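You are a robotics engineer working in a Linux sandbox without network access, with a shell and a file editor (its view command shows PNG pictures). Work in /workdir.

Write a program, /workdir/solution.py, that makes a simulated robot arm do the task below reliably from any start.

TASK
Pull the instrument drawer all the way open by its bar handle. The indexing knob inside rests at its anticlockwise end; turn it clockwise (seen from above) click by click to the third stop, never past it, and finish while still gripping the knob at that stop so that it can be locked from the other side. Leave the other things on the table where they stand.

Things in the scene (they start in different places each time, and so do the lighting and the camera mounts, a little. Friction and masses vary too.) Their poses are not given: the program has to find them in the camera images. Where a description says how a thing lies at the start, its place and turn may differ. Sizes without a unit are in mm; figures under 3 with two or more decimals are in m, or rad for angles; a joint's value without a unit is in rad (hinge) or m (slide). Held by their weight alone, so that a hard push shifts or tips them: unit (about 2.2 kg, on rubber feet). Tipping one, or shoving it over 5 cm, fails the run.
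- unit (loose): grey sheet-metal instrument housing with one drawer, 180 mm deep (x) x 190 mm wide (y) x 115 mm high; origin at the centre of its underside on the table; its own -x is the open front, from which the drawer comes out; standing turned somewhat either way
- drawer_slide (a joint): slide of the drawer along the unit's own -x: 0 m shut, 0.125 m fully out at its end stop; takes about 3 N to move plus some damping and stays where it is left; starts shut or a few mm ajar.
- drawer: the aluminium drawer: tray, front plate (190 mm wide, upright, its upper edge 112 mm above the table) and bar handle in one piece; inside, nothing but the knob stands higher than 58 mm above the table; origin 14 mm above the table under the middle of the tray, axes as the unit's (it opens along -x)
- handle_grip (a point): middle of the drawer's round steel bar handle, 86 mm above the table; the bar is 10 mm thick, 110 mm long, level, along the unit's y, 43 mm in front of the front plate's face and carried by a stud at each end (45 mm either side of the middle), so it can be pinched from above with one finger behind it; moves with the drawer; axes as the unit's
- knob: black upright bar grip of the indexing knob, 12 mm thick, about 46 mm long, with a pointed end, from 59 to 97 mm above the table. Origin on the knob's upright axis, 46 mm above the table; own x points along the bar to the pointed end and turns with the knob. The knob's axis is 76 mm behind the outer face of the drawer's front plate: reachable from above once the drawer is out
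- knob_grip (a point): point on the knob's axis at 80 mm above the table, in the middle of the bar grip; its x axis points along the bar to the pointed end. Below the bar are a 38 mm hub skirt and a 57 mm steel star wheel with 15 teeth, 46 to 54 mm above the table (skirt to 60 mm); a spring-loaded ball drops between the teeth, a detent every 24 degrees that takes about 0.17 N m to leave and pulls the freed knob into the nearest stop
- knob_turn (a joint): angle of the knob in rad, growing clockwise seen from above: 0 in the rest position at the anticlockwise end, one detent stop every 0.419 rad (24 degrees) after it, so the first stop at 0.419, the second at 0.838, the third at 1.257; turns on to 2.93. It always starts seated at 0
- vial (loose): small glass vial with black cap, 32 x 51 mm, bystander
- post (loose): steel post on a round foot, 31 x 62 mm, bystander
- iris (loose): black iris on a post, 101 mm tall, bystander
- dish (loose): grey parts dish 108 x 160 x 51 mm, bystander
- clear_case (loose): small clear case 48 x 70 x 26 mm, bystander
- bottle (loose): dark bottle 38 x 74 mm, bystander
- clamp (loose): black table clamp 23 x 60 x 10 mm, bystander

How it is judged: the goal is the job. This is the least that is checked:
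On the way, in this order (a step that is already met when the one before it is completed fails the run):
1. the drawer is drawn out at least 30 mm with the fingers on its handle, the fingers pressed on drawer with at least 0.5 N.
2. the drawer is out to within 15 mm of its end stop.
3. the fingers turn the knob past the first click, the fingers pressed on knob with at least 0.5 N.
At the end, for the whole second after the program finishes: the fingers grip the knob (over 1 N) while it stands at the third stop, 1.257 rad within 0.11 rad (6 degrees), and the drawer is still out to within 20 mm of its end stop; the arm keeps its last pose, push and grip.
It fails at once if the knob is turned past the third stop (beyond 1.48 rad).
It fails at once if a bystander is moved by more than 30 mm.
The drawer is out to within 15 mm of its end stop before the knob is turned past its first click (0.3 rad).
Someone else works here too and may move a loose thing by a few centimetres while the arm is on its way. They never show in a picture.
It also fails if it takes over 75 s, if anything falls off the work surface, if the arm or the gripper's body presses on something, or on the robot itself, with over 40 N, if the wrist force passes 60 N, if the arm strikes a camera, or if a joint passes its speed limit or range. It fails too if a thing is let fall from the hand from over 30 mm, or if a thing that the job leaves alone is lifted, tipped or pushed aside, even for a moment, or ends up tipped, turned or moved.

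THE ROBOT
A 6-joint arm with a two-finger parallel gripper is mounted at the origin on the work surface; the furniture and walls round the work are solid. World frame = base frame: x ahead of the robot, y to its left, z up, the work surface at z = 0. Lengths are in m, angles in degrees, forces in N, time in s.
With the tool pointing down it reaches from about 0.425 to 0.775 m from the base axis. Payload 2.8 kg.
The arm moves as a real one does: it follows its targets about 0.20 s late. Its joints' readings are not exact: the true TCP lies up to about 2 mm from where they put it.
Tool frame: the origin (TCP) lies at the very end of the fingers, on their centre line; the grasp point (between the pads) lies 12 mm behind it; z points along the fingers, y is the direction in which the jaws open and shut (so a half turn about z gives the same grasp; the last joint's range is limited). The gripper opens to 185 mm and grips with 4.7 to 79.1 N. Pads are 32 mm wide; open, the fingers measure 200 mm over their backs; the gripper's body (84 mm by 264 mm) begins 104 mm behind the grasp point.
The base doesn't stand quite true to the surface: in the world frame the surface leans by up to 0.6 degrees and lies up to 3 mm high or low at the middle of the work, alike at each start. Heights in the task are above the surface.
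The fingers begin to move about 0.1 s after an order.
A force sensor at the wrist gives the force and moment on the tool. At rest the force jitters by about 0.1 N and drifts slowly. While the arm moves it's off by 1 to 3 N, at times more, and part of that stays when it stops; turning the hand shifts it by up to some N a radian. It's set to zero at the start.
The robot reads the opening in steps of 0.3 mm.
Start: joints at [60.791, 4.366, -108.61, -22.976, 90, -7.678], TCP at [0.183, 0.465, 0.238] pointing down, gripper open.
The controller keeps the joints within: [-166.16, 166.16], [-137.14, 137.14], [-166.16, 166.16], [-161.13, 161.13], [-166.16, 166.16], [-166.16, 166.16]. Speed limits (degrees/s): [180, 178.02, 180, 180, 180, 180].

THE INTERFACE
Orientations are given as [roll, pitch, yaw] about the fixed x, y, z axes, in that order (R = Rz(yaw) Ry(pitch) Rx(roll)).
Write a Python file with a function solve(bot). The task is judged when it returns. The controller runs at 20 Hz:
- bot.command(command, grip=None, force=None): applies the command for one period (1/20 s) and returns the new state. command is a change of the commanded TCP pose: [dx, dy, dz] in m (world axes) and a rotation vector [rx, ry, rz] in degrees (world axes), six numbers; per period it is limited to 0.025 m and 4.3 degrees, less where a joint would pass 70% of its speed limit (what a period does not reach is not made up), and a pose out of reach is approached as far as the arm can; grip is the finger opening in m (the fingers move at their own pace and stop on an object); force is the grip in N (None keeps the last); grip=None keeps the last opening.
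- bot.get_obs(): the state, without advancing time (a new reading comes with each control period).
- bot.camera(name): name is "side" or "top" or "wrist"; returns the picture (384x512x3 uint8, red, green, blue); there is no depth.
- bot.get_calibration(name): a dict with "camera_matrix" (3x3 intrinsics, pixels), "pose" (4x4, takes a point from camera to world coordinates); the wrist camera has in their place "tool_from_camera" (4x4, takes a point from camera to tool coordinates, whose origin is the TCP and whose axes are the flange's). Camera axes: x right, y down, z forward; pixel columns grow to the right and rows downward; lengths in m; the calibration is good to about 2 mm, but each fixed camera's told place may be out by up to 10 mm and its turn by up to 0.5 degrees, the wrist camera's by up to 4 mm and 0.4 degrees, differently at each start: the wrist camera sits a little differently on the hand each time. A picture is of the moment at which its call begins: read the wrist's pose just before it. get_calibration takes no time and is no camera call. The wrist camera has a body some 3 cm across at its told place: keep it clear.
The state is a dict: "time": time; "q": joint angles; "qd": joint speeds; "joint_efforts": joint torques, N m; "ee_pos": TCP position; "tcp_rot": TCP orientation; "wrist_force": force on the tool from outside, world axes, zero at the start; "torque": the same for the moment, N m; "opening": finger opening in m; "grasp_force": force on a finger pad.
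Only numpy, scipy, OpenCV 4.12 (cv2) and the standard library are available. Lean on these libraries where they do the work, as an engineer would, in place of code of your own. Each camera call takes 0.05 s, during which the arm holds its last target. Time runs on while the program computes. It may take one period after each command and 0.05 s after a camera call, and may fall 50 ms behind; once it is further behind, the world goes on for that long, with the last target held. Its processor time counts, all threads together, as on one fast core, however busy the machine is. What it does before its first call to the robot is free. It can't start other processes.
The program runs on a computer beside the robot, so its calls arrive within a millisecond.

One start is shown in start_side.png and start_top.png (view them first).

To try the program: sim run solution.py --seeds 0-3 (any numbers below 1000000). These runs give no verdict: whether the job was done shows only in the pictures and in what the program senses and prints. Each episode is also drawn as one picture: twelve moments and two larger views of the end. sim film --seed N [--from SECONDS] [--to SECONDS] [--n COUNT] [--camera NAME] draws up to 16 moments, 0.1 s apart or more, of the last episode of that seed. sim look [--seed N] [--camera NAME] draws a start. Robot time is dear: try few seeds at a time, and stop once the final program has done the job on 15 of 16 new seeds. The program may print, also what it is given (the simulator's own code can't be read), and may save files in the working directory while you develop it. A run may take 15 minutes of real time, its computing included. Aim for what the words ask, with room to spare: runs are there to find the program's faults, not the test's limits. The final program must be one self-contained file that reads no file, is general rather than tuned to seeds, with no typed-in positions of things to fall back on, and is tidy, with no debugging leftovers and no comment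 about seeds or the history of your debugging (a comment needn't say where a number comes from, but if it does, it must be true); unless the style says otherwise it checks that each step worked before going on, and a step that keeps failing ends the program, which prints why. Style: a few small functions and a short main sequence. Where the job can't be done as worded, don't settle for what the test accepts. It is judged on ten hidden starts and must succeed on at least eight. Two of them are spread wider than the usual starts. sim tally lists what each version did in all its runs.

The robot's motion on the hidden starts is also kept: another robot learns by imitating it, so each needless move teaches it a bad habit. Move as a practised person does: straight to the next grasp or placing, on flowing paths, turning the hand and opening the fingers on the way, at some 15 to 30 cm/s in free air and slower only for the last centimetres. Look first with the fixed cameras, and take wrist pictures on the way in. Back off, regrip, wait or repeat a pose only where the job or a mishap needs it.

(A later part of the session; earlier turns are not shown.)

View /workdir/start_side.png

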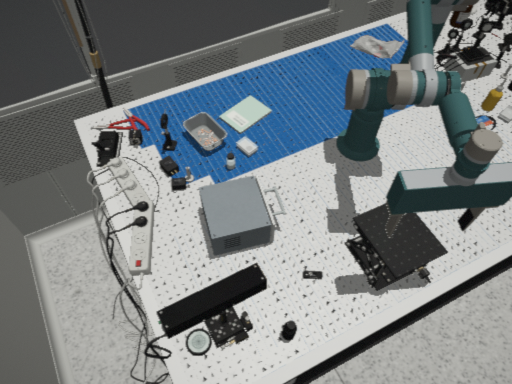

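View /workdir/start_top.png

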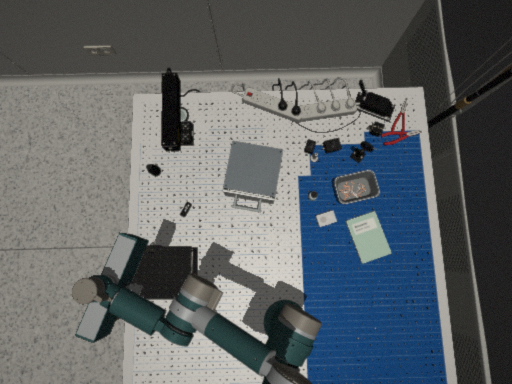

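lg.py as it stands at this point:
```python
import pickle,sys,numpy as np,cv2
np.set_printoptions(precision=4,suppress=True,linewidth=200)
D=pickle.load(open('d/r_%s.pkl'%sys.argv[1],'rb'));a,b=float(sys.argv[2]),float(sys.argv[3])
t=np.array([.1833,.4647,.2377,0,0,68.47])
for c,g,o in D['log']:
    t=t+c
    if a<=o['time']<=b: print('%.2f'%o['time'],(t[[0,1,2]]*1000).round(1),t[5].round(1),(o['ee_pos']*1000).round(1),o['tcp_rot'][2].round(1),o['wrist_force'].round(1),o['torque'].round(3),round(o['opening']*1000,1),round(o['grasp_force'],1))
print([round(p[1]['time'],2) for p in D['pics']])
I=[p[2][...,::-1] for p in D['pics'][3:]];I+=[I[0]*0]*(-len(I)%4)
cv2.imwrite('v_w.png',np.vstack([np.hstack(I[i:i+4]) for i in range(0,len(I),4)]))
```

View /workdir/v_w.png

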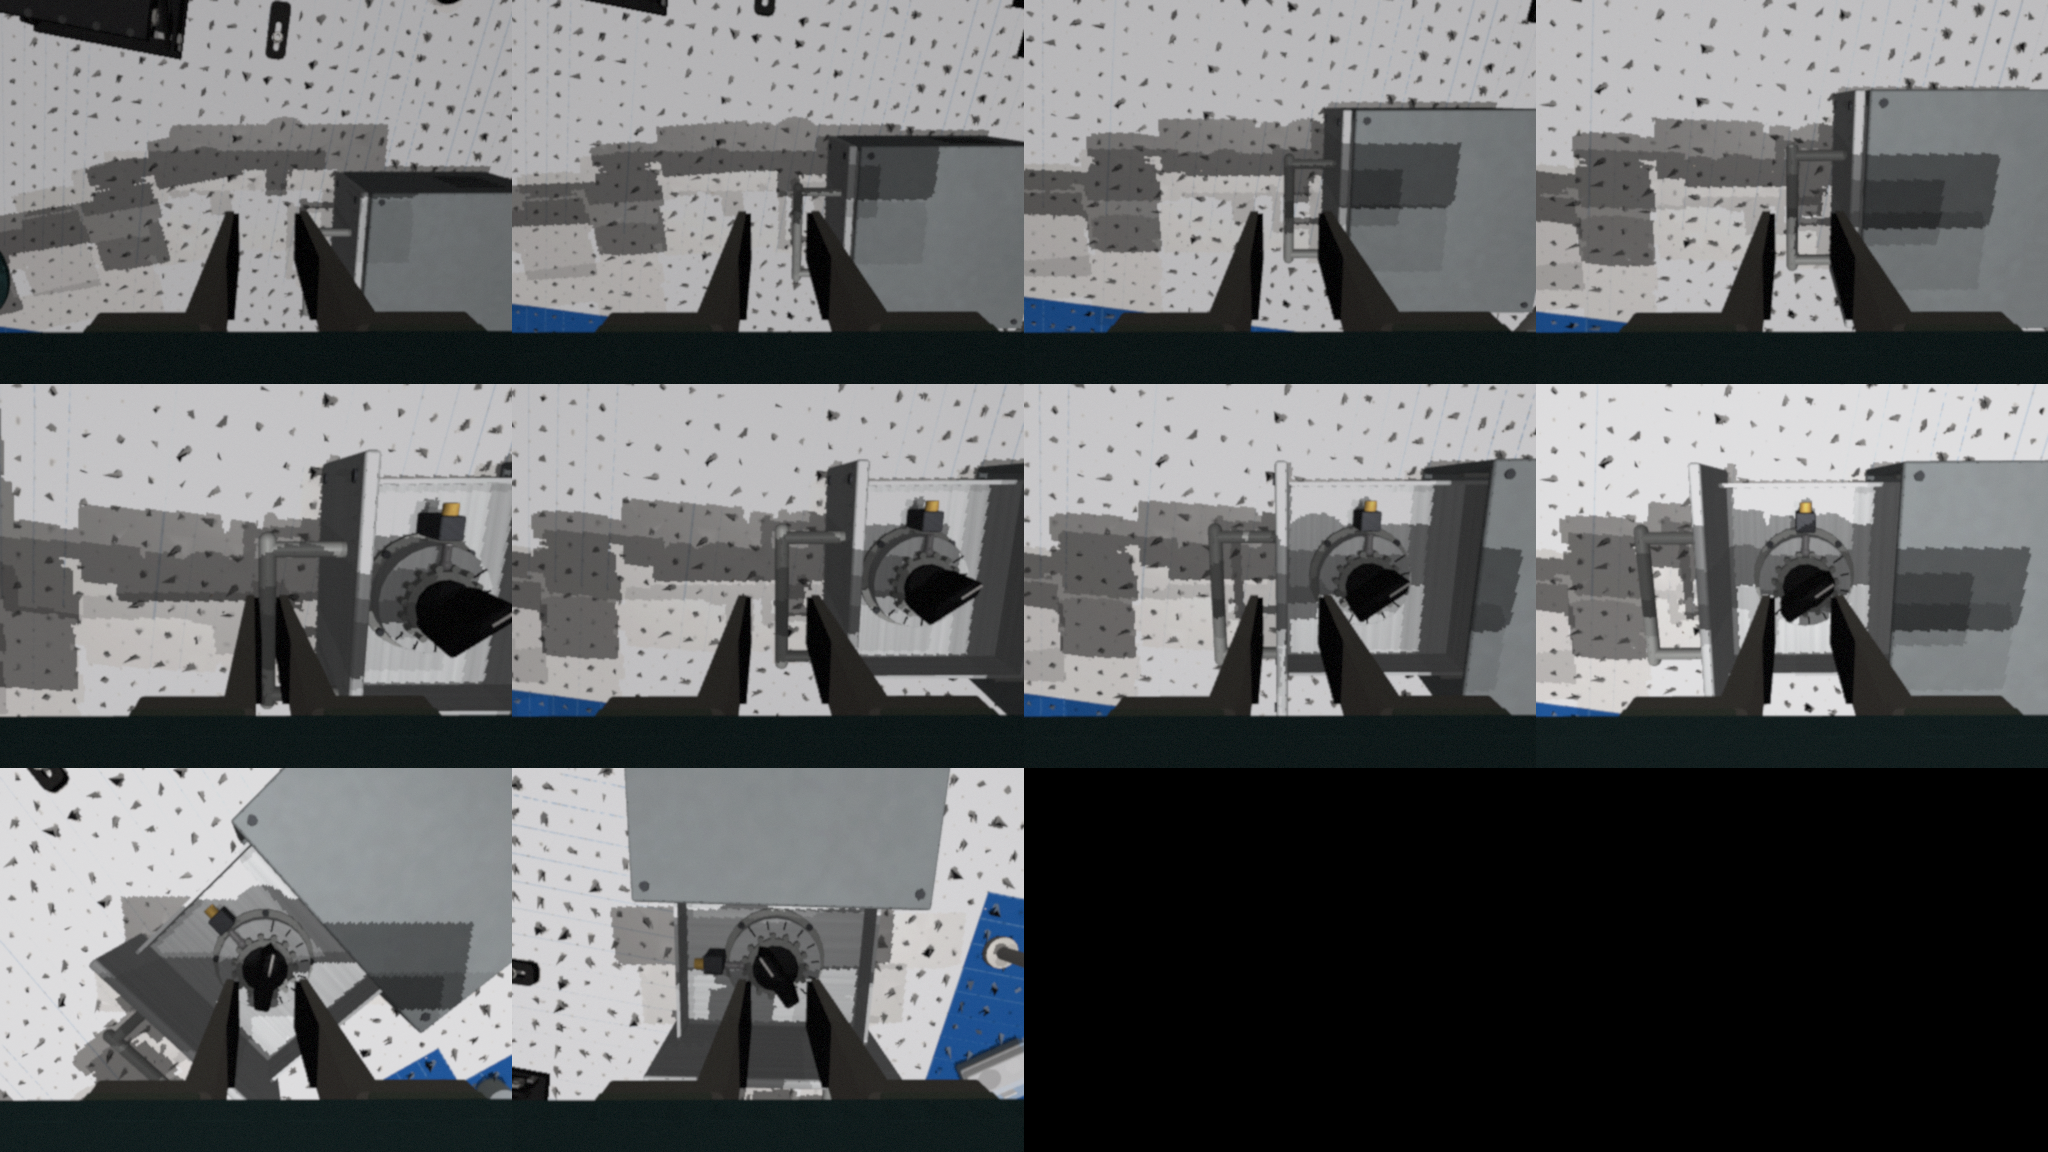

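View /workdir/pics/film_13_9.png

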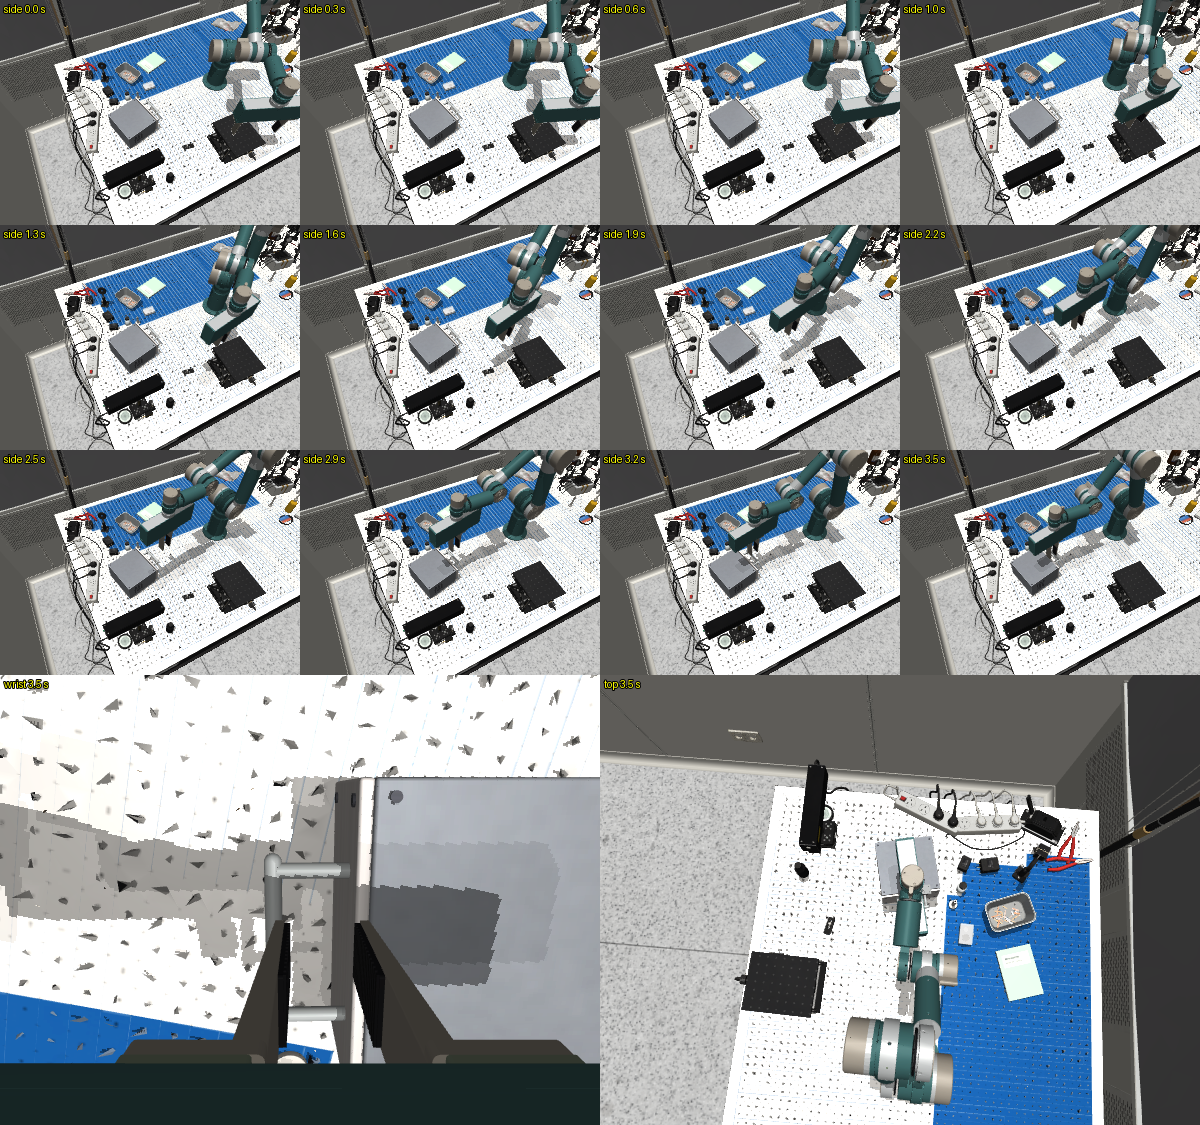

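```bash
cd /workdir; sim film --seed 9 --from 2.0 --to 3.5 --n 16 --camera wrist; sim film --seed 8 --from 2.4 --to 3.9 --n 16 --camera wrist; python3 lg.py 3047 0 0
```

```text
picture: /workdir/pics/part_0_9.png
picture: /workdir/pics/part_1_8.png
[0.0, 0.05, 0.1, 2.27, 2.52, 2.77, 3.02, 3.27, 6.52, 7.77, 8.57, 9.37, 10.72, 12.07]
```

View /workdir/pics/part_0_9.png

View /workdir/pics/part_1_8.png

View /workdir/v_w.png

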